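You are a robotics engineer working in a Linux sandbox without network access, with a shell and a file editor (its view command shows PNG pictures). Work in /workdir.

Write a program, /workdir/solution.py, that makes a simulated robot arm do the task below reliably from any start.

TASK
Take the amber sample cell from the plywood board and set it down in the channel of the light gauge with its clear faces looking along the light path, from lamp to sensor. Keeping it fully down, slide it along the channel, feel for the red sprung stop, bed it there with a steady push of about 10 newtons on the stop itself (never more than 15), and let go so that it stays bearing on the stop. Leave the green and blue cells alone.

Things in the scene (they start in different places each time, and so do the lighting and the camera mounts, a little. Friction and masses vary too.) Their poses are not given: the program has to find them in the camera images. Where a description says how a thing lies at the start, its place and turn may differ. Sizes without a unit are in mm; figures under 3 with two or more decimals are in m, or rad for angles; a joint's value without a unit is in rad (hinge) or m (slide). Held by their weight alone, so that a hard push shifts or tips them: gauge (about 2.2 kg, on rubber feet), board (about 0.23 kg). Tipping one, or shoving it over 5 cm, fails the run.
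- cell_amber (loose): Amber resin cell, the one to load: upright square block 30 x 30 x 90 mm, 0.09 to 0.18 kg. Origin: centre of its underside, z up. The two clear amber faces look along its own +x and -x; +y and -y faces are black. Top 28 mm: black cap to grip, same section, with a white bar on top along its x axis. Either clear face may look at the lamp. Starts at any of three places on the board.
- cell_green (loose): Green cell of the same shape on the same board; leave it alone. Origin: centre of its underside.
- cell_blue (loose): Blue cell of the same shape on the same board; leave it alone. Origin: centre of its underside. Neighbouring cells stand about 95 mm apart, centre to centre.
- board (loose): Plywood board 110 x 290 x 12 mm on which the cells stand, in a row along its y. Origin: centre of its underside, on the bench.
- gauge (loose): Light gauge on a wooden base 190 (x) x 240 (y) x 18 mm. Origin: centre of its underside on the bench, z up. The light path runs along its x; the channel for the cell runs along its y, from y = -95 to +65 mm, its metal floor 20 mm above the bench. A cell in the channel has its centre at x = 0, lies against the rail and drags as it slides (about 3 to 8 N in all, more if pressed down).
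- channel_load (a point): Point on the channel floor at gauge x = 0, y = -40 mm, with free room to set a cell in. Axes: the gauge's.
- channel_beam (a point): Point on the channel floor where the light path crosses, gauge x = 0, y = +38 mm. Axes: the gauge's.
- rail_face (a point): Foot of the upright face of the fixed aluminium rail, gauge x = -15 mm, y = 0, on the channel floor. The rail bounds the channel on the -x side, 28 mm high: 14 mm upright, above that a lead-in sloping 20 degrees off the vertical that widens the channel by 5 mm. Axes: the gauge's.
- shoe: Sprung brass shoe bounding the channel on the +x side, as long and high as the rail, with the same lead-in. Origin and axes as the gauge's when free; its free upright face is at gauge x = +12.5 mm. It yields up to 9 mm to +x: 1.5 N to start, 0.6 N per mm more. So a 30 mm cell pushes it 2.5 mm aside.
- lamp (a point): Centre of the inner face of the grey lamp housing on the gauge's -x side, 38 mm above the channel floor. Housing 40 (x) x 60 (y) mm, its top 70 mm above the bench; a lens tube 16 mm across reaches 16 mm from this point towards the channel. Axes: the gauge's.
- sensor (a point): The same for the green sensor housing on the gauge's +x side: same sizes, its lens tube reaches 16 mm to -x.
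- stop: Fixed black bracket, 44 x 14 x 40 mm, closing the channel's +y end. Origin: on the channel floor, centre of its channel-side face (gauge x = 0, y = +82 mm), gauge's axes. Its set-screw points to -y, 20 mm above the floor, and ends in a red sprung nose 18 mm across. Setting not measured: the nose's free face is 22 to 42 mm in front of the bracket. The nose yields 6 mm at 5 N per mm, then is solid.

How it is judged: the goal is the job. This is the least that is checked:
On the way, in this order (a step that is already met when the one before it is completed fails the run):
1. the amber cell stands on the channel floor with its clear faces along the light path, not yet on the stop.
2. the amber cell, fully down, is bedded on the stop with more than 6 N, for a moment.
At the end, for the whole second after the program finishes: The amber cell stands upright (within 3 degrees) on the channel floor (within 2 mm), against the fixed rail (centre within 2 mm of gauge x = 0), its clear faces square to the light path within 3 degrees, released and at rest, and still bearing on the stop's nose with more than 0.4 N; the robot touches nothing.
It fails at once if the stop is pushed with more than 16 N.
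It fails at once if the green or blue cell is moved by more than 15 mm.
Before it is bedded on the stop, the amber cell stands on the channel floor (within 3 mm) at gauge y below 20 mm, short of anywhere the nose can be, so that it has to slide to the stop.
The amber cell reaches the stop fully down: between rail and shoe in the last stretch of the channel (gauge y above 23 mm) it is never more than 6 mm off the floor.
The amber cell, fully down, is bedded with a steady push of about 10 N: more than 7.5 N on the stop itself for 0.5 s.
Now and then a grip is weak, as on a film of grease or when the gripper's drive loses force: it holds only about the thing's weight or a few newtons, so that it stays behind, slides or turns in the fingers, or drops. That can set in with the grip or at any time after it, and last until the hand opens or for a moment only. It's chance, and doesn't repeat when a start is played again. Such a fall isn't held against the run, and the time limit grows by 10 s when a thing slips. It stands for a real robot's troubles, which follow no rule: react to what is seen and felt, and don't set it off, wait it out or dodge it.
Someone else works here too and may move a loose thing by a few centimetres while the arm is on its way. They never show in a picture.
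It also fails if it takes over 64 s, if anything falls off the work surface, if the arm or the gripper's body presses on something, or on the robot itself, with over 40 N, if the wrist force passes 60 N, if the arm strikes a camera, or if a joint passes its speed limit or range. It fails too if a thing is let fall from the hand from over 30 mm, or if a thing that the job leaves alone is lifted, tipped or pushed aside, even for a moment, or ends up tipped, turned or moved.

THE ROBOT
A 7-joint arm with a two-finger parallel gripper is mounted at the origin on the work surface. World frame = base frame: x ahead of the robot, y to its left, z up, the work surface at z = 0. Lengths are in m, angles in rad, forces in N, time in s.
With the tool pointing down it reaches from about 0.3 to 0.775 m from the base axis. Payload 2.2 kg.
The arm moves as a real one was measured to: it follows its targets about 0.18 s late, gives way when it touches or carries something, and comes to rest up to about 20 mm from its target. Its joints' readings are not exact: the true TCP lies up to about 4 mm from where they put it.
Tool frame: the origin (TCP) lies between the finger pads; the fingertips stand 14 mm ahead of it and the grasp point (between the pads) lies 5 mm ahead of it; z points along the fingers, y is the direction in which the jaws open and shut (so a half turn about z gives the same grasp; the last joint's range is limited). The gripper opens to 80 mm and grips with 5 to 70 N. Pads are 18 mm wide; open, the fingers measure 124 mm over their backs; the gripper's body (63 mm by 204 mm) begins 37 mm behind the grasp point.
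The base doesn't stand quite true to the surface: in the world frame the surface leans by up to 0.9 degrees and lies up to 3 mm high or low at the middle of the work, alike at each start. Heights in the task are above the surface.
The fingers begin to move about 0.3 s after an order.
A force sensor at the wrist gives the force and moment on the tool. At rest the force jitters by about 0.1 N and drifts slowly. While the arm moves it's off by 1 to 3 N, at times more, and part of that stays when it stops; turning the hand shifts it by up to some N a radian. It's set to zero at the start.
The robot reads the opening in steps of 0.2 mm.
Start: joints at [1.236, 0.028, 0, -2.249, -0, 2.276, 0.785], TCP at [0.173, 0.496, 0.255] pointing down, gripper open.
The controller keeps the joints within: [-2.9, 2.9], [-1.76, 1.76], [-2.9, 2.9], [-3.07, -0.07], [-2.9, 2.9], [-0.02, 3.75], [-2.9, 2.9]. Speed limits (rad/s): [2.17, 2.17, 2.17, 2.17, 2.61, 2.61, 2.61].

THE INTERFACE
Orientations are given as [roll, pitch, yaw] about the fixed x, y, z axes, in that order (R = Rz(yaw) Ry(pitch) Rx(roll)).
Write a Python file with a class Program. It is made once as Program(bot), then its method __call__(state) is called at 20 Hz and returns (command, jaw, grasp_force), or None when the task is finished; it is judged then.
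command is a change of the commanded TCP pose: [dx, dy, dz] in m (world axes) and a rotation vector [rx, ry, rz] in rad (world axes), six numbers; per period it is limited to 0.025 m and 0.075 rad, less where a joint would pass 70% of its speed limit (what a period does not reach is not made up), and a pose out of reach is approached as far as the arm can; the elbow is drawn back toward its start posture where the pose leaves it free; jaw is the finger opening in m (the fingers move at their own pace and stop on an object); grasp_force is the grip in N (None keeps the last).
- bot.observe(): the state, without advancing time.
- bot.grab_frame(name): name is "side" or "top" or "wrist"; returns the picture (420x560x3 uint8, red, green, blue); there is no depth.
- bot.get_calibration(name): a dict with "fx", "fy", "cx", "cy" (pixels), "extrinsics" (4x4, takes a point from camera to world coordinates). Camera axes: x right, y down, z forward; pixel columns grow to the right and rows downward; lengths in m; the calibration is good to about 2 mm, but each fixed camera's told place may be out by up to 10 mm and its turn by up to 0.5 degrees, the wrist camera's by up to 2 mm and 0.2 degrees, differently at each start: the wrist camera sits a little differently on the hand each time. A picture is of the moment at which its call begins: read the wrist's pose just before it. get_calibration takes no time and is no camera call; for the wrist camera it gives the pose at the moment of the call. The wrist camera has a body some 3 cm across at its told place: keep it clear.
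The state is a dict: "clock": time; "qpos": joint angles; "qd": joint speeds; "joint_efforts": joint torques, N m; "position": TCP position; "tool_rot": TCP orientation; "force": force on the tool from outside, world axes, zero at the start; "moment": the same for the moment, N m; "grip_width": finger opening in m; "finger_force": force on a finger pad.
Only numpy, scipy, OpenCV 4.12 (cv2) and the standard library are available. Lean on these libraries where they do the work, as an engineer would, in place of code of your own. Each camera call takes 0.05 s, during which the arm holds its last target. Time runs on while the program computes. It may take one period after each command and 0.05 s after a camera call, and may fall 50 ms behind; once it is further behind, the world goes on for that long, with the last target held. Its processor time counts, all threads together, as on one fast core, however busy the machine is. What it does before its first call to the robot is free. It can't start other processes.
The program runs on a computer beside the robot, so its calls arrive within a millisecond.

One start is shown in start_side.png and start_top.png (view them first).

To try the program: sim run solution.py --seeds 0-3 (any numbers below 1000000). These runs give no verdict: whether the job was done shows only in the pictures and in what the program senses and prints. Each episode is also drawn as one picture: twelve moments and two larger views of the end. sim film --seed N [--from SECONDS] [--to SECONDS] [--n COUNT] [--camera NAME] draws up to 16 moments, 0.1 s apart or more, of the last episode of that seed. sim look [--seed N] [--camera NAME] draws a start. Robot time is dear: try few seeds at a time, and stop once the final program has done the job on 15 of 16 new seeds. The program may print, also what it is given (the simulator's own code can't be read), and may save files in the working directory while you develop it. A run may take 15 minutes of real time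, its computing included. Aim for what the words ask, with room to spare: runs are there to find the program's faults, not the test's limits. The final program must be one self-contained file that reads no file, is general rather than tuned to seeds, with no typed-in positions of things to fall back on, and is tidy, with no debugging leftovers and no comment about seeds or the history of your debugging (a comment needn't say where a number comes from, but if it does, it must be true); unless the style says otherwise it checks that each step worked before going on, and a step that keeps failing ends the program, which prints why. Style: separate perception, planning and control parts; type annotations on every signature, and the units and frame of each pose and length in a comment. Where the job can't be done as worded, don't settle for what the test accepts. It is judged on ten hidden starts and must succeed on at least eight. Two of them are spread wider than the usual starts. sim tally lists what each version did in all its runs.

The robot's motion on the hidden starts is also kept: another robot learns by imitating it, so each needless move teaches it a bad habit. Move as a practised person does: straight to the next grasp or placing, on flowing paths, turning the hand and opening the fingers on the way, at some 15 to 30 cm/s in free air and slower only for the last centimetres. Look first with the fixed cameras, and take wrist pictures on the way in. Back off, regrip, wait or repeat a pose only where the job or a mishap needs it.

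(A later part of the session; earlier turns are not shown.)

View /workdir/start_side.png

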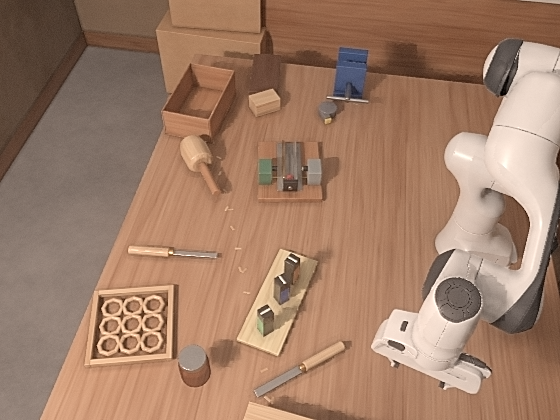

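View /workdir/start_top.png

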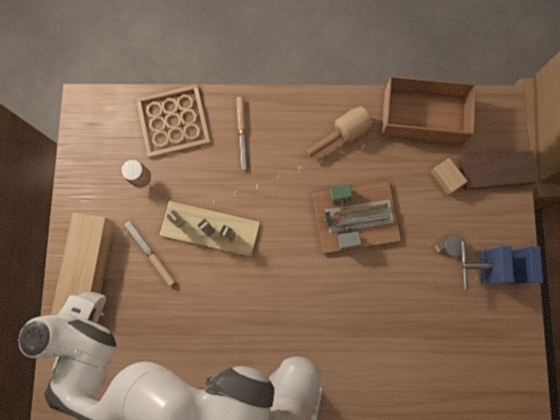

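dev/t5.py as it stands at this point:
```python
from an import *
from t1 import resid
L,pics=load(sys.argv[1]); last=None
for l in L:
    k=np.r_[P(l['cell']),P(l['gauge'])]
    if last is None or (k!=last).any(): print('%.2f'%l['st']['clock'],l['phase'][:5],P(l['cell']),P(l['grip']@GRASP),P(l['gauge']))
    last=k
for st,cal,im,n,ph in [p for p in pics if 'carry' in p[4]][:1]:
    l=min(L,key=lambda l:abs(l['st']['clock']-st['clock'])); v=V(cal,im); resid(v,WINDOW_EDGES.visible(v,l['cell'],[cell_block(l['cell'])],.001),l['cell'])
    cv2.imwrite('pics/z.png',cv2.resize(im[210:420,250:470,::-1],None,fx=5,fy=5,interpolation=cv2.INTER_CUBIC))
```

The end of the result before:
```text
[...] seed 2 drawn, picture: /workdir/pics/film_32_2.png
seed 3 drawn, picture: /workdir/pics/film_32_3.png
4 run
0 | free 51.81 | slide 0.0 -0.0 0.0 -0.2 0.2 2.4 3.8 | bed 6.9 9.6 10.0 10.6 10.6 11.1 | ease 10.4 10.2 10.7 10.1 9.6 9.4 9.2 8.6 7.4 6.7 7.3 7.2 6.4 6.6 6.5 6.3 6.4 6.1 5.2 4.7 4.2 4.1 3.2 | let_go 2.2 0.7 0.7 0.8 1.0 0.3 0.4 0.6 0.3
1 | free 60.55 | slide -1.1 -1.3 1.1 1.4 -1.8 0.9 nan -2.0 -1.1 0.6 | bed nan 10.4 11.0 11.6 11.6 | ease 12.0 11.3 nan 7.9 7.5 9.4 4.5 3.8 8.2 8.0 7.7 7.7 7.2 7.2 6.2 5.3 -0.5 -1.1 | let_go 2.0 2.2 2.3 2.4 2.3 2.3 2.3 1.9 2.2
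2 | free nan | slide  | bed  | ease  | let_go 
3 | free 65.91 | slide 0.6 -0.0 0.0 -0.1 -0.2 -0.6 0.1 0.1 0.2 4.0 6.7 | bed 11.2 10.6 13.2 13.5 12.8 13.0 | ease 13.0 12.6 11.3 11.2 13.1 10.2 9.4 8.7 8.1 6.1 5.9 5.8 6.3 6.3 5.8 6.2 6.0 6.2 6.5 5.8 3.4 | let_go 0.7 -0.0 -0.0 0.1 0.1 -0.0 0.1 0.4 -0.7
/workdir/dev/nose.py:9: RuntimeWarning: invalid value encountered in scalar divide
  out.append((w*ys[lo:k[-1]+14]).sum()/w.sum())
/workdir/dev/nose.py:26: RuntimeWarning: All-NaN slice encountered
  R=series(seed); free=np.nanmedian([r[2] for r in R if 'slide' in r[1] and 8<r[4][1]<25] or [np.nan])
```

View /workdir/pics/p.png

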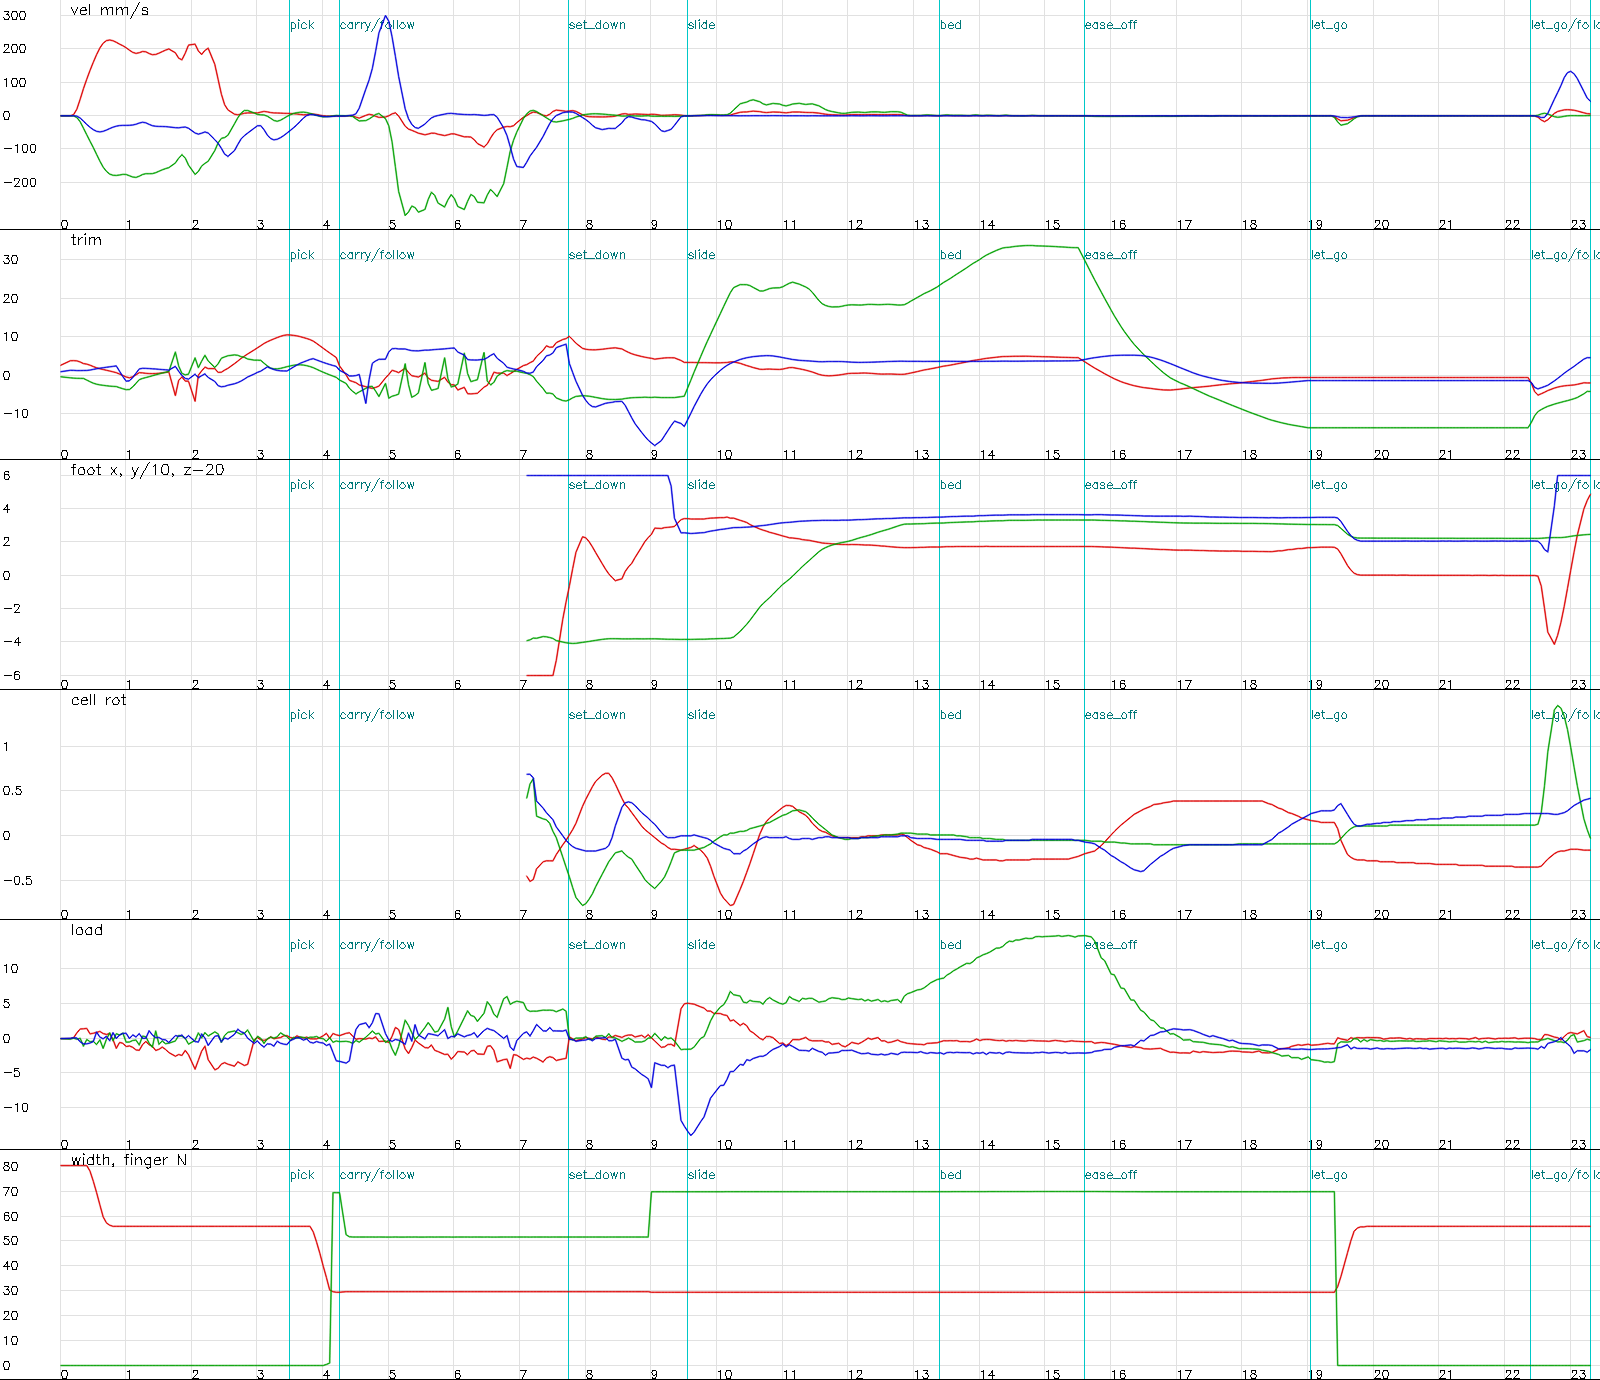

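```bash
cd /workdir; python3 dev/an.py 2; for s in 0 1 2 3; do python3 dev/t5.py $s | awk '$2=="pick/"||$2=="carry"||$2=="set_d"||/inward/' ; python3 dev/nose.py -v $s | sed -n '8,10p'; done 2>/dev/null
```

View /workdir/pics/p.png

View /workdir/pics/w.png

```text
0.00 pick/ [587. 181.  12.   0.   0.  40.] [  0.   0.  79. 180.   0.   0.] [ 517.5  -254.57   -0.      0.     -0.    -16.17]
2.25 pick/ [586.36 169.28  13.52  -0.08  -0.04  33.33] [  0.   0.  79. 180.   0.   0.] [ 517.5  -254.57   -0.      0.     -0.    -16.17]
2.55 pick/ [585.63 170.62  12.71  -0.07  -0.05  33.26] [  0.   0.  79. 180.   0.   0.] [ 517.5  -254.57   -0.      0.     -0.    -16.17]
2.85 pick/ [585.6  171.54  13.56  -0.08  -0.07  33.3 ] [  0.   0.  79. 180.   0.   0.] [ 517.5  -254.57   -0.      0.     -0.    -16.17]
4.25 carry [587.93 173.53  19.83  -0.05   0.6   33.24] [ 0.26 -0.44 -5.34  0.   -0.93 -0.  ] [ 517.5  -254.57   -0.      0.     -0.    -16.17]
4.55 carry [587.71 171.42  19.47  -0.21   0.49  33.36] [-0.39  0.53 -4.45  0.   -0.52 -0.  ] [ 517.5  -254.57   -0.      0.     -0.    -16.17]
4.85 carry [586.88 168.66  54.87  -0.2    1.14  33.22] [-0.32  0.54 -4.53  0.   -0.58 -0.  ] [ 517.5  -254.57   -0.      0.     -0.    -16.17]
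5.15 carry [588.63 152.22 131.06   0.06  -0.28  27.82] [-0.12  0.53 -4.77  0.   -0.65 -0.  ] [ 517.5  -254.57   -0.      0.     -0.    -16.17]
5.45 carry [577.17  66.49 132.69   0.11   0.41  19.52] [-0.1   0.54 -4.78  0.   -0.68 -0.  ] [ 517.5  -254.57   -0.      0.     -0.    -16.17]
5.75 carry [560.73 -12.85 127.68  -0.06   0.45  11.68] [-0.1   0.51 -4.85  0.   -0.6  -0.  ] [ 517.5  -254.57   -0.      0.     -0.    -16.17]
6.05 carry [543.74 -91.45 129.14  -0.19   0.26   4.33] [-0.22  0.51 -4.68  0.   -0.53 -0.  ] [ 517.5  -254.57   -0.      0.     -0.    -16.17]
6.35 carry [ 524.15 -171.24  130.38   -0.58    0.23   -2.94] [-0.16  0.52 -4.75  0.   -0.51 -0.  ] [ 517.5  -254.57   -0.      0.     -0.    -16.17]
6.65 carry [ 501.64 -245.61  131.06   -0.53   -0.28  -10.55] [-0.17  0.47 -4.74  0.   -0.41 -0.  ] [ 508.63 -260.49   -0.08   -0.03   -0.42  -18.46]
6.95 carry [ 491.68 -292.06  110.34   -0.1    -0.21  -17.21] [-0.21  0.47 -4.68  0.   -0.48 -0.  ] [ 509.38 -259.83   -1.44    0.06   -0.08  -18.32]
7.25 carry [ 490.95 -292.38   69.15   -0.39    0.42  -17.7 ] [-0.29  0.46 -4.58  0.   -0.33 -0.  ] [ 509.85 -258.99   -1.41   -0.03    0.2   -18.1 ]
7.55 carry [ 493.32 -294.01   56.1    -0.3     0.13  -17.97] [-0.29  0.46 -4.6   0.   -0.33 -0.  ] [ 510.11 -258.5    -1.42   -0.09    0.14  -18.07]
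7.85 set_d [ 498.79 -297.59   58.81    0.06   -0.52  -18.2 ] [-0.29  0.46 -4.6   0.   -0.33 -0.  ] [ 510.11 -258.5    -1.42   -0.09    0.14  -18.07]
8.15 set_d [ 499.33 -295.89   55.02    0.52   -0.4   -18.23] [-0.29  0.46 -4.6   0.   -0.33 -0.  ] [ 510.11 -258.5    -1.42   -0.09    0.14  -18.07]
8.45 set_d [ 498.1  -294.44   43.22    0.5    -0.03  -17.96] [-0.29  0.46 -4.6   0.   -0.33 -0.  ] [ 510.11 -258.5    -1.42   -0.09    0.14  -18.07]
8.75 set_d [ 499.   -294.83   38.33    0.12   -0.14  -17.73] [-0.29  0.46 -4.6   0.   -0.33 -0.  ] [ 510.11 -258.5    -1.42   -0.09    0.14  -18.07]
9.05 set_d [ 500.19 -295.22   35.34   -0.11   -0.41  -17.93] [-0.29  0.46 -4.6   0.   -0.33 -0.  ] [ 510.11 -258.5    -1.42   -0.09    0.14  -18.07]
9.35 set_d [ 500.27 -295.62   22.95   -0.24   -0.04  -18.09] [-0.29  0.46 -4.6   0.   -0.33 -0.  ] [ 510.11 -258.5    -1.42   -0.09    0.14  -18.07]
     [ 15.  -11.8   0. ] 29 inward mm -0.01 px -0.01 sd 0.08 w 1.00
     [15. -0.  3.] 11 inward mm -0.03 px -0.03 sd 0.06 w 1.00
     [15.  -0.  62.5] 11 inward mm -0.02 px -0.03 sd 0.19 w 1.00
     [15.  11.8  0. ] 29 inward mm -0.01 px -0.04 sd 0.17 w 1.00
11.75 slide            nose 51.80 load 5.9 [ 3.06 17.42 21.45] 0.85
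12.05 slide            nose 51.82 load 5.8 [ 3.1  20.2  21.51] 0.87
12.35 slide            nose 51.76 load 5.4 [ 3.12 23.64 21.59] 0.88
0.00 pick/ [586. 164.  12.   0.   0. 140.] [  0.   0.  79. 180.   0.   0.] [ 592.67 -239.94   -0.      0.     -0.     15.89]
2.30 pick/ [591.66 153.79  12.5    0.    -0.   136.38] [  0.   0.  79. 180.   0.   0.] [ 592.67 -239.94   -0.      0.     -0.     15.89]
2.60 pick/ [591.59 155.77  12.12   0.     0.   136.83] [  0.   0.  79. 180.   0.   0.] [ 592.67 -239.94   -0.      0.     -0.     15.89]
2.90 pick/ [593.56 155.46  15.21  -0.07  -0.01 137.26] [  0.   0.  79. 180.   0.   0.] [ 592.67 -239.94   -0.      0.     -0.     15.89]
4.45 carry [594.63 157.76  16.09  -0.32   0.93 137.99] [  -4.28    0.54   -0.76    0.     -0.87 -180.  ] [ 592.67 -239.94   -0.      0.     -0.     15.89]
4.75 carry [592.75 157.38  16.3    0.07   1.06 137.6 ] [  -4.95    0.68    0.14    0.     -1.06 -180.  ] [ 592.67 -239.94   -0.      0.     -0.     15.89]
5.05 carry [590.37 155.07  53.66   0.84   0.92 137.51] [  -5.39    0.68    0.68    0.     -1.27 -180.  ] [ 592.67 -239.94   -0.      0.     -0.     15.89]
5.35 carry [592.86 138.33 129.22   0.01   1.05 144.21] [  -5.31    0.68    0.55    0.     -1.33 -180.  ] [ 592.67 -239.94   -0.      0.     -0.     15.89]
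5.65 carry [600.74  53.19 132.99  -0.1    0.76 153.54] [  -4.95    0.65    0.1     0.     -1.16 -180.  ] [ 592.67 -239.94   -0.      0.     -0.     15.89]
5.95 carry [598.22 -26.75 130.08   0.02   0.19 163.41] [  -4.68    0.61   -0.26    0.     -1.05 -180.  ] [ 592.67 -239.94   -0.      0.     -0.     15.89]
6.25 carry [ 589.93 -108.07  129.89   -0.11   -0.08  172.93] [  -4.57    0.56   -0.44    0.     -1.03 -180.  ] [ 595.32 -264.09    2.53   -0.07    0.11   13.35]
6.55 carry [ 590.44 -191.44  131.75   -0.02   -0.02 -178.26] [  -4.5     0.51   -0.49    0.     -1.09 -180.  ] [ 596.54 -265.16    0.79   -0.29    0.33   13.53]
6.85 carry [ 593.44 -284.5   127.92    0.51   -0.02 -169.39] [  -4.68    0.55   -0.25    0.     -1.15 -180.  ] [ 598.65 -264.35   -0.7    -0.08    0.07   13.41]
7.15 carry [ 597.55 -301.66   83.82   -0.02   -0.9  -166.69] [  -4.77    0.56   -0.11    0.     -1.2  -180.  ] [ 599.55 -263.62   -0.75   -0.04    0.17   13.52]
7.45 carry [ 605.52 -299.1    60.29    0.21   -0.66 -166.12] [  -4.71    0.53   -0.22    0.     -1.23 -180.  ] [ 599.71 -262.8    -0.58   -0.15    0.22   13.58]
7.75 set_d [ 609.52 -302.12   59.19    0.37   -0.07 -166.27] [  -4.71    0.53   -0.22    0.     -1.23 -180.  ] [ 599.71 -262.8    -0.58   -0.15    0.22   13.58]
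8.05 set_d [ 609.07 -302.11   51.87    0.1     0.03 -166.39] [  -4.71    0.53   -0.22    0.     -1.23 -180.  ] [ 599.71 -262.8    -0.58   -0.15    0.22   13.58]
8.35 set_d [ 609.59 -300.91   41.31   -0.11    0.02 -166.39] [  -4.71    0.53   -0.22    0.     -1.23 -180.  ] [ 599.71 -262.8    -0.58   -0.15    0.22   13.58]
8.65 set_d [ 609.91 -300.83   37.39   -0.08    0.04 -166.27] [  -4.71    0.53   -0.22    0.     -1.23 -180.  ] [ 599.71 -262.8    -0.58   -0.15    0.22   13.58]
8.95 set_d [ 610.9  -301.21   32.96    0.19    0.11 -166.02] [  -4.71    0.53   -0.22    0.     -1.23 -180.  ] [ 599.71 -262.8    -0.58   -0.15    0.22   13.58]
9.25 set_d [ 611.36 -301.08   22.26    0.3    -0.05 -166.1 ] [  -4.71    0.53   -0.22    0.     -1.23 -180.  ] [ 599.71 -262.8    -0.58   -0.15    0.22   13.58]
     [-15.  -11.8   0. ] 29 inward mm -0.14 px -0.37 sd 1.26 w 1.00
     [-15.  -0.   3.] 11 inward mm 0.18 px 0.17 sd 0.38 w 1.00
     [-15.   -0.   62.5] 11 inward mm 0.02 px 0.03 sd 0.56 w 1.00
     [-15.   11.8   0. ] 29 inward mm -0.32 px -0.78 sd 0.97 w 1.00
11.65 slide            nose 60.33 load 6.4 [ 0.38 13.37 20.53] 0.84
11.95 slide            nose 60.30 load 6.6 [ 0.27 18.66 20.48] 0.85
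12.25 slide            nose 60.76 load 6.4 [ 0.28 21.51 20.37] 0.83
0.00 pick/ [654. 193.  12.   0.   0.  40.] [  0.   0.  79. 180.   0.   0.] [ 533.64 -178.77   -0.      0.     -0.    -13.74]
2.45 pick/ [640.19 177.22  12.46  -0.05  -0.05  37.09] [  0.   0.  79. 180.   0.   0.] [ 533.64 -178.77   -0.      0.     -0.    -13.74]
2.75 pick/ [638.89 180.16  13.13  -0.09  -0.04  35.85] [  0.   0.  79. 180.   0.   0.] [ 533.64 -178.77   -0.      0.     -0.    -13.74]
3.05 pick/ [638.66 180.99  13.45  -0.09  -0.06  35.95] [  0.   0.  79. 180.   0.   0.] [ 533.64 -178.77   -0.      0.     -0.    -13.74]
4.70 carry [640.78 183.22  18.65  -0.17   0.36  35.96] [ 4.74 -0.23 -3.2   0.   -0.72 -0.  ] [ 533.64 -178.77   -0.      0.     -0.    -13.74]
5.00 carry [640.35 183.16  19.35  -0.09   0.57  35.95] [ 4.74 -0.25 -3.21  0.   -0.55 -0.  ] [ 533.64 -178.77   -0.      0.     -0.    -13.74]
5.30 carry [644.22 183.45  50.58  -0.12   1.09  35.81] [ 4.74 -0.26 -3.22  0.   -0.55 -0.  ] [ 533.64 -178.77   -0.      0.     -0.    -13.74]
5.60 carry [646.95 169.69 127.31   0.13  -0.49  29.41] [ 4.8  -0.27 -3.36  0.   -0.49 -0.  ] [ 533.64 -178.77   -0.      0.     -0.    -13.74]
5.90 carry [629.17  82.84 129.68  -0.1    0.42  20.56] [ 5.04 -0.28 -3.65  0.   -0.68 -0.  ] [ 533.64 -178.77   -0.      0.     -0.    -13.74]
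6.20 carry [602.63   3.02 125.44  -0.35   0.71  12.09] [ 5.3  -0.29 -4.04  0.   -0.8  -0.  ] [ 533.64 -178.77   -0.      0.     -0.    -13.74]
6.50 carry [575.88 -75.72 126.98  -0.43   0.25   3.59] [ 5.06 -0.28 -3.75  0.   -0.58 -0.  ] [ 515.11 -185.71    2.67   -0.11   -0.06  -16.05]
6.80 carry [ 544.52 -155.26  127.93   -0.53    0.33   -5.95] [ 5.46 -0.36 -4.37  0.   -0.63 -0.  ] [ 532.7  -196.35    0.69   -0.36   -0.4   -15.94]
7.10 carry [ 513.28 -227.13  122.06   -0.38   -0.36  -14.83] [ 5.36 -0.37 -4.21  0.   -0.58 -0.  ] [ 534.77 -195.59   -1.94   -0.22   -0.29  -15.94]
7.40 carry [ 517.56 -227.76   82.03   -0.59   -0.48  -15.65] [ 5.29 -0.41 -4.13  0.   -0.47 -0.  ] [ 535.23 -193.67   -1.93   -0.16   -0.15  -15.77]
7.70 carry [ 519.19 -225.99   56.96   -0.61    0.1   -15.75] [ 5.34 -0.39 -4.19  0.   -0.57 -0.  ] [ 535.27 -193.05   -1.62   -0.28    0.08  -15.64]
8.00 carry [ 521.57 -230.28   54.22   -0.38   -0.05  -16.15] [ 5.36 -0.39 -4.24  0.   -0.54 -0.  ] [ 535.46 -192.76   -1.51   -0.26    0.08  -15.64]
8.30 set_d [ 525.7  -230.35   56.09    0.06   -0.46  -16.23] [ 5.36 -0.39 -4.24  0.   -0.54 -0.  ] [ 535.46 -192.76   -1.51   -0.26    0.08  -15.64]
8.60 set_d [ 524.84 -227.99   50.08    0.43    0.06  -16.18] [ 5.36 -0.39 -4.24  0.   -0.54 -0.  ] [ 535.46 -192.76   -1.51   -0.26    0.08  -15.64]
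8.90 set_d [ 525.49 -227.11   41.68    0.35    0.45  -15.72] [ 5.36 -0.39 -4.24  0.   -0.54 -0.  ] [ 535.46 -192.76   -1.51   -0.26    0.08  -15.64]
9.20 set_d [ 527.02 -227.69   37.57    0.05    0.16  -15.14] [ 5.36 -0.39 -4.24  0.   -0.54 -0.  ] [ 535.46 -192.76   -1.51   -0.26    0.08  -15.64]
9.50 set_d [ 527.33 -228.55   26.91   -0.19   -0.03  -14.89] [ 5.36 -0.39 -4.24  0.   -0.54 -0.  ] [ 535.46 -192.76   -1.51   -0.26    0.08  -15.64]
9.80 set_d [ 527.54 -228.7    23.17   -0.3    -0.12  -14.92] [ 5.36 -0.39 -4.24  0.   -0.54 -0.  ] [ 535.46 -192.76   -1.51   -0.26    0.08  -15.64]
10.10 set_d [ 527.49 -228.66   23.06   -0.28   -0.1   -15.17] [ 5.36 -0.39 -4.24  0.   -0.54 -0.  ] [ 535.46 -192.76   -1.51   -0.26    0.08  -15.64]
     [ 15.  -11.8   0. ] 29 inward mm -0.00 px -0.01 sd 0.14 w 1.00
     [15. -0.  3.] 11 inward mm -0.14 px -0.12 sd 0.45 w 1.00
     [15.  -0.  62.5] 11 inward mm 0.03 px 0.06 sd 0.43 w 1.00
     [15.  11.8  0. ] 29 inward mm 0.00 px 0.01 sd 0.18 w 1.00
0.00 pick/ [589. 341.  12.   0.   0. 150.] [  0.   0.  79. 180.   0.   0.] [ 585.8  -257.22   -0.      0.     -0.      2.99]
2.00 pick/ [587.96 341.91  13.34   0.     0.   144.67] [  0.   0.  79. 180.   0.   0.] [ 585.8  -257.22   -0.      0.     -0.      2.99]
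2.30 pick/ [590.07 342.81  18.12  -0.02  -0.01 145.47] [  0.   0.  79. 180.   0.   0.] [ 585.8  -257.22   -0.      0.     -0.      2.99]
2.60 pick/ [589.61 343.22  17.98  -0.02  -0.01 145.68] [  0.   0.  79. 180.   0.   0.] [ 585.8  -257.22   -0.      0.     -0.      2.99]
4.15 carry [590.46 345.3   19.11  -0.39   1.01 145.65] [  -3.84    1.55   -0.25    0.     -0.85 -180.  ] [ 585.8  -257.22   -0.      0.     -0.      2.99]
4.45 carry [586.85 343.69  20.57   0.01   0.86 145.65] [  -4.14    1.7     0.15    0.     -0.9  -180.  ] [ 585.8  -257.22   -0.      0.     -0.      2.99]
4.75 carry [583.22 342.29  61.3    0.66   0.62 145.91] [  -4.4     1.65    0.48    0.     -1.   -180.  ] [ 585.8  -257.22   -0.      0.     -0.      2.99]
5.05 carry [587.47 321.8  134.38  -0.15   0.76 148.68] [  -3.88    1.55   -0.22    0.     -0.79 -180.  ] [ 585.8  -257.22   -0.      0.     -0.      2.99]
5.35 carry [593.94 236.43 134.06   0.23   0.02 152.73] [  -3.87    1.55   -0.21    0.     -0.75 -180.  ] [ 585.8  -257.22   -0.      0.     -0.      2.99]
5.65 carry [592.35 154.68 129.8    0.28  -0.17 157.14] [  -4.04    1.57   -0.04    0.     -0.79 -180.  ] [ 585.8  -257.22   -0.      0.     -0.      2.99]
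5.95 carry [589.94  71.63 131.91   0.17  -0.26 161.56] [  -3.91    1.55   -0.26    0.     -0.74 -180.  ] [ 585.8  -257.22   -0.      0.     -0.      2.99]
6.25 carry [587.15  -9.2  131.72   0.19  -0.18 166.04] [  -4.01    1.56   -0.13    0.     -0.8  -180.  ] [ 585.8  -257.22   -0.      0.     -0.      2.99]
6.55 carry [580.87 -89.16 132.27   0.26  -0.16 170.61] [  -3.89    1.52   -0.37    0.     -0.79 -180.  ] [ 585.8  -257.22   -0.      0.     -0.      2.99]
6.85 carry [ 572.79 -166.98  132.09    0.3    -0.02  175.16] [  -3.73    1.43   -0.51    0.     -0.74 -180.  ] [ 567.16 -234.12    0.73   -0.37    0.27    1.  ]
7.15 carry [ 568.72 -242.28  131.17    0.57    0.19  178.77] [  -3.9     1.43   -0.28    0.     -0.74 -180.  ] [ 568.99 -233.43    0.11   -0.16    0.16    0.93]
7.45 carry [ 558.48 -270.37  110.75    0.06   -0.51 -179.14] [  -3.88    1.41   -0.31    0.     -0.77 -180.  ] [ 569.55 -233.28   -1.05   -0.34    0.26    1.  ]
7.75 carry [ 562.34 -267.03   70.05    0.22   -0.94 -178.49] [  -3.62    1.35   -0.67    0.     -0.8  -180.  ] [ 570.01 -232.11   -0.73   -0.35    0.35    1.15]
8.05 carry [ 566.22 -269.89   56.99    0.4    -0.65 -178.55] [  -3.56    1.39   -0.72    0.     -0.67 -180.  ] [ 570.24 -231.54   -0.66   -0.35    0.36    1.18]
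8.35 set_d [ 571.2  -271.75   58.72    0.29   -0.03 -178.66] [  -3.56    1.39   -0.72    0.     -0.67 -180.  ] [ 570.24 -231.54   -0.66   -0.35    0.36    1.18]
8.65 set_d [ 572.92 -271.07   57.2     0.06    0.19 -178.71] [  -3.56    1.39   -0.72    0.     -0.67 -180.  ] [ 570.24 -231.54   -0.66   -0.35    0.36    1.18]
8.95 set_d [ 572.63 -269.79   46.01   -0.13   -0.01 -178.95] [  -3.56    1.39   -0.72    0.     -0.67 -180.  ] [ 570.24 -231.54   -0.66   -0.35    0.36    1.18]
9.25 set_d [ 572.52 -269.63   39.52    0.09   -0.14 -178.95] [  -3.56    1.39   -0.72    0.     -0.67 -180.  ] [ 570.24 -231.54   -0.66   -0.35    0.36    1.18]
9.55 set_d [ 573.27 -270.04   33.79    0.42   -0.08 -178.82] [  -3.56    1.39   -0.72    0.     -0.67 -180.  ] [ 570.24 -231.54   -0.66   -0.35    0.36    1.18]
9.85 set_d [ 573.43 -269.9    23.65    0.53   -0.09 -178.71] [  -3.56    1.39   -0.72    0.     -0.67 -180.  ] [ 570.24 -231.54   -0.66   -0.35    0.36    1.18]
     [-15.  -11.8   0. ] 29 inward mm -0.07 px -0.19 sd 1.03 w 1.00
     [-15.  -0.   3.] 11 inward mm 0.15 px 0.15 sd 0.39 w 1.00
     [-15.   -0.   62.5] 11 inward mm -0.01 px -0.02 sd 0.30 w 1.00
     [-15.   11.8   0. ] 29 inward mm -0.17 px -0.40 sd 0.92 w 1.00
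12.25 slide            nose 65.90 load 4.9 [ 1.13 18.91 22.2 ] 0.84
12.55 slide            nose 65.91 load 4.9 [ 1.12 21.92 22.23] 0.85
12.85 slide            nose 65.89 load 4.9 [ 1.14 25.61 22.1 ] 0.83
```

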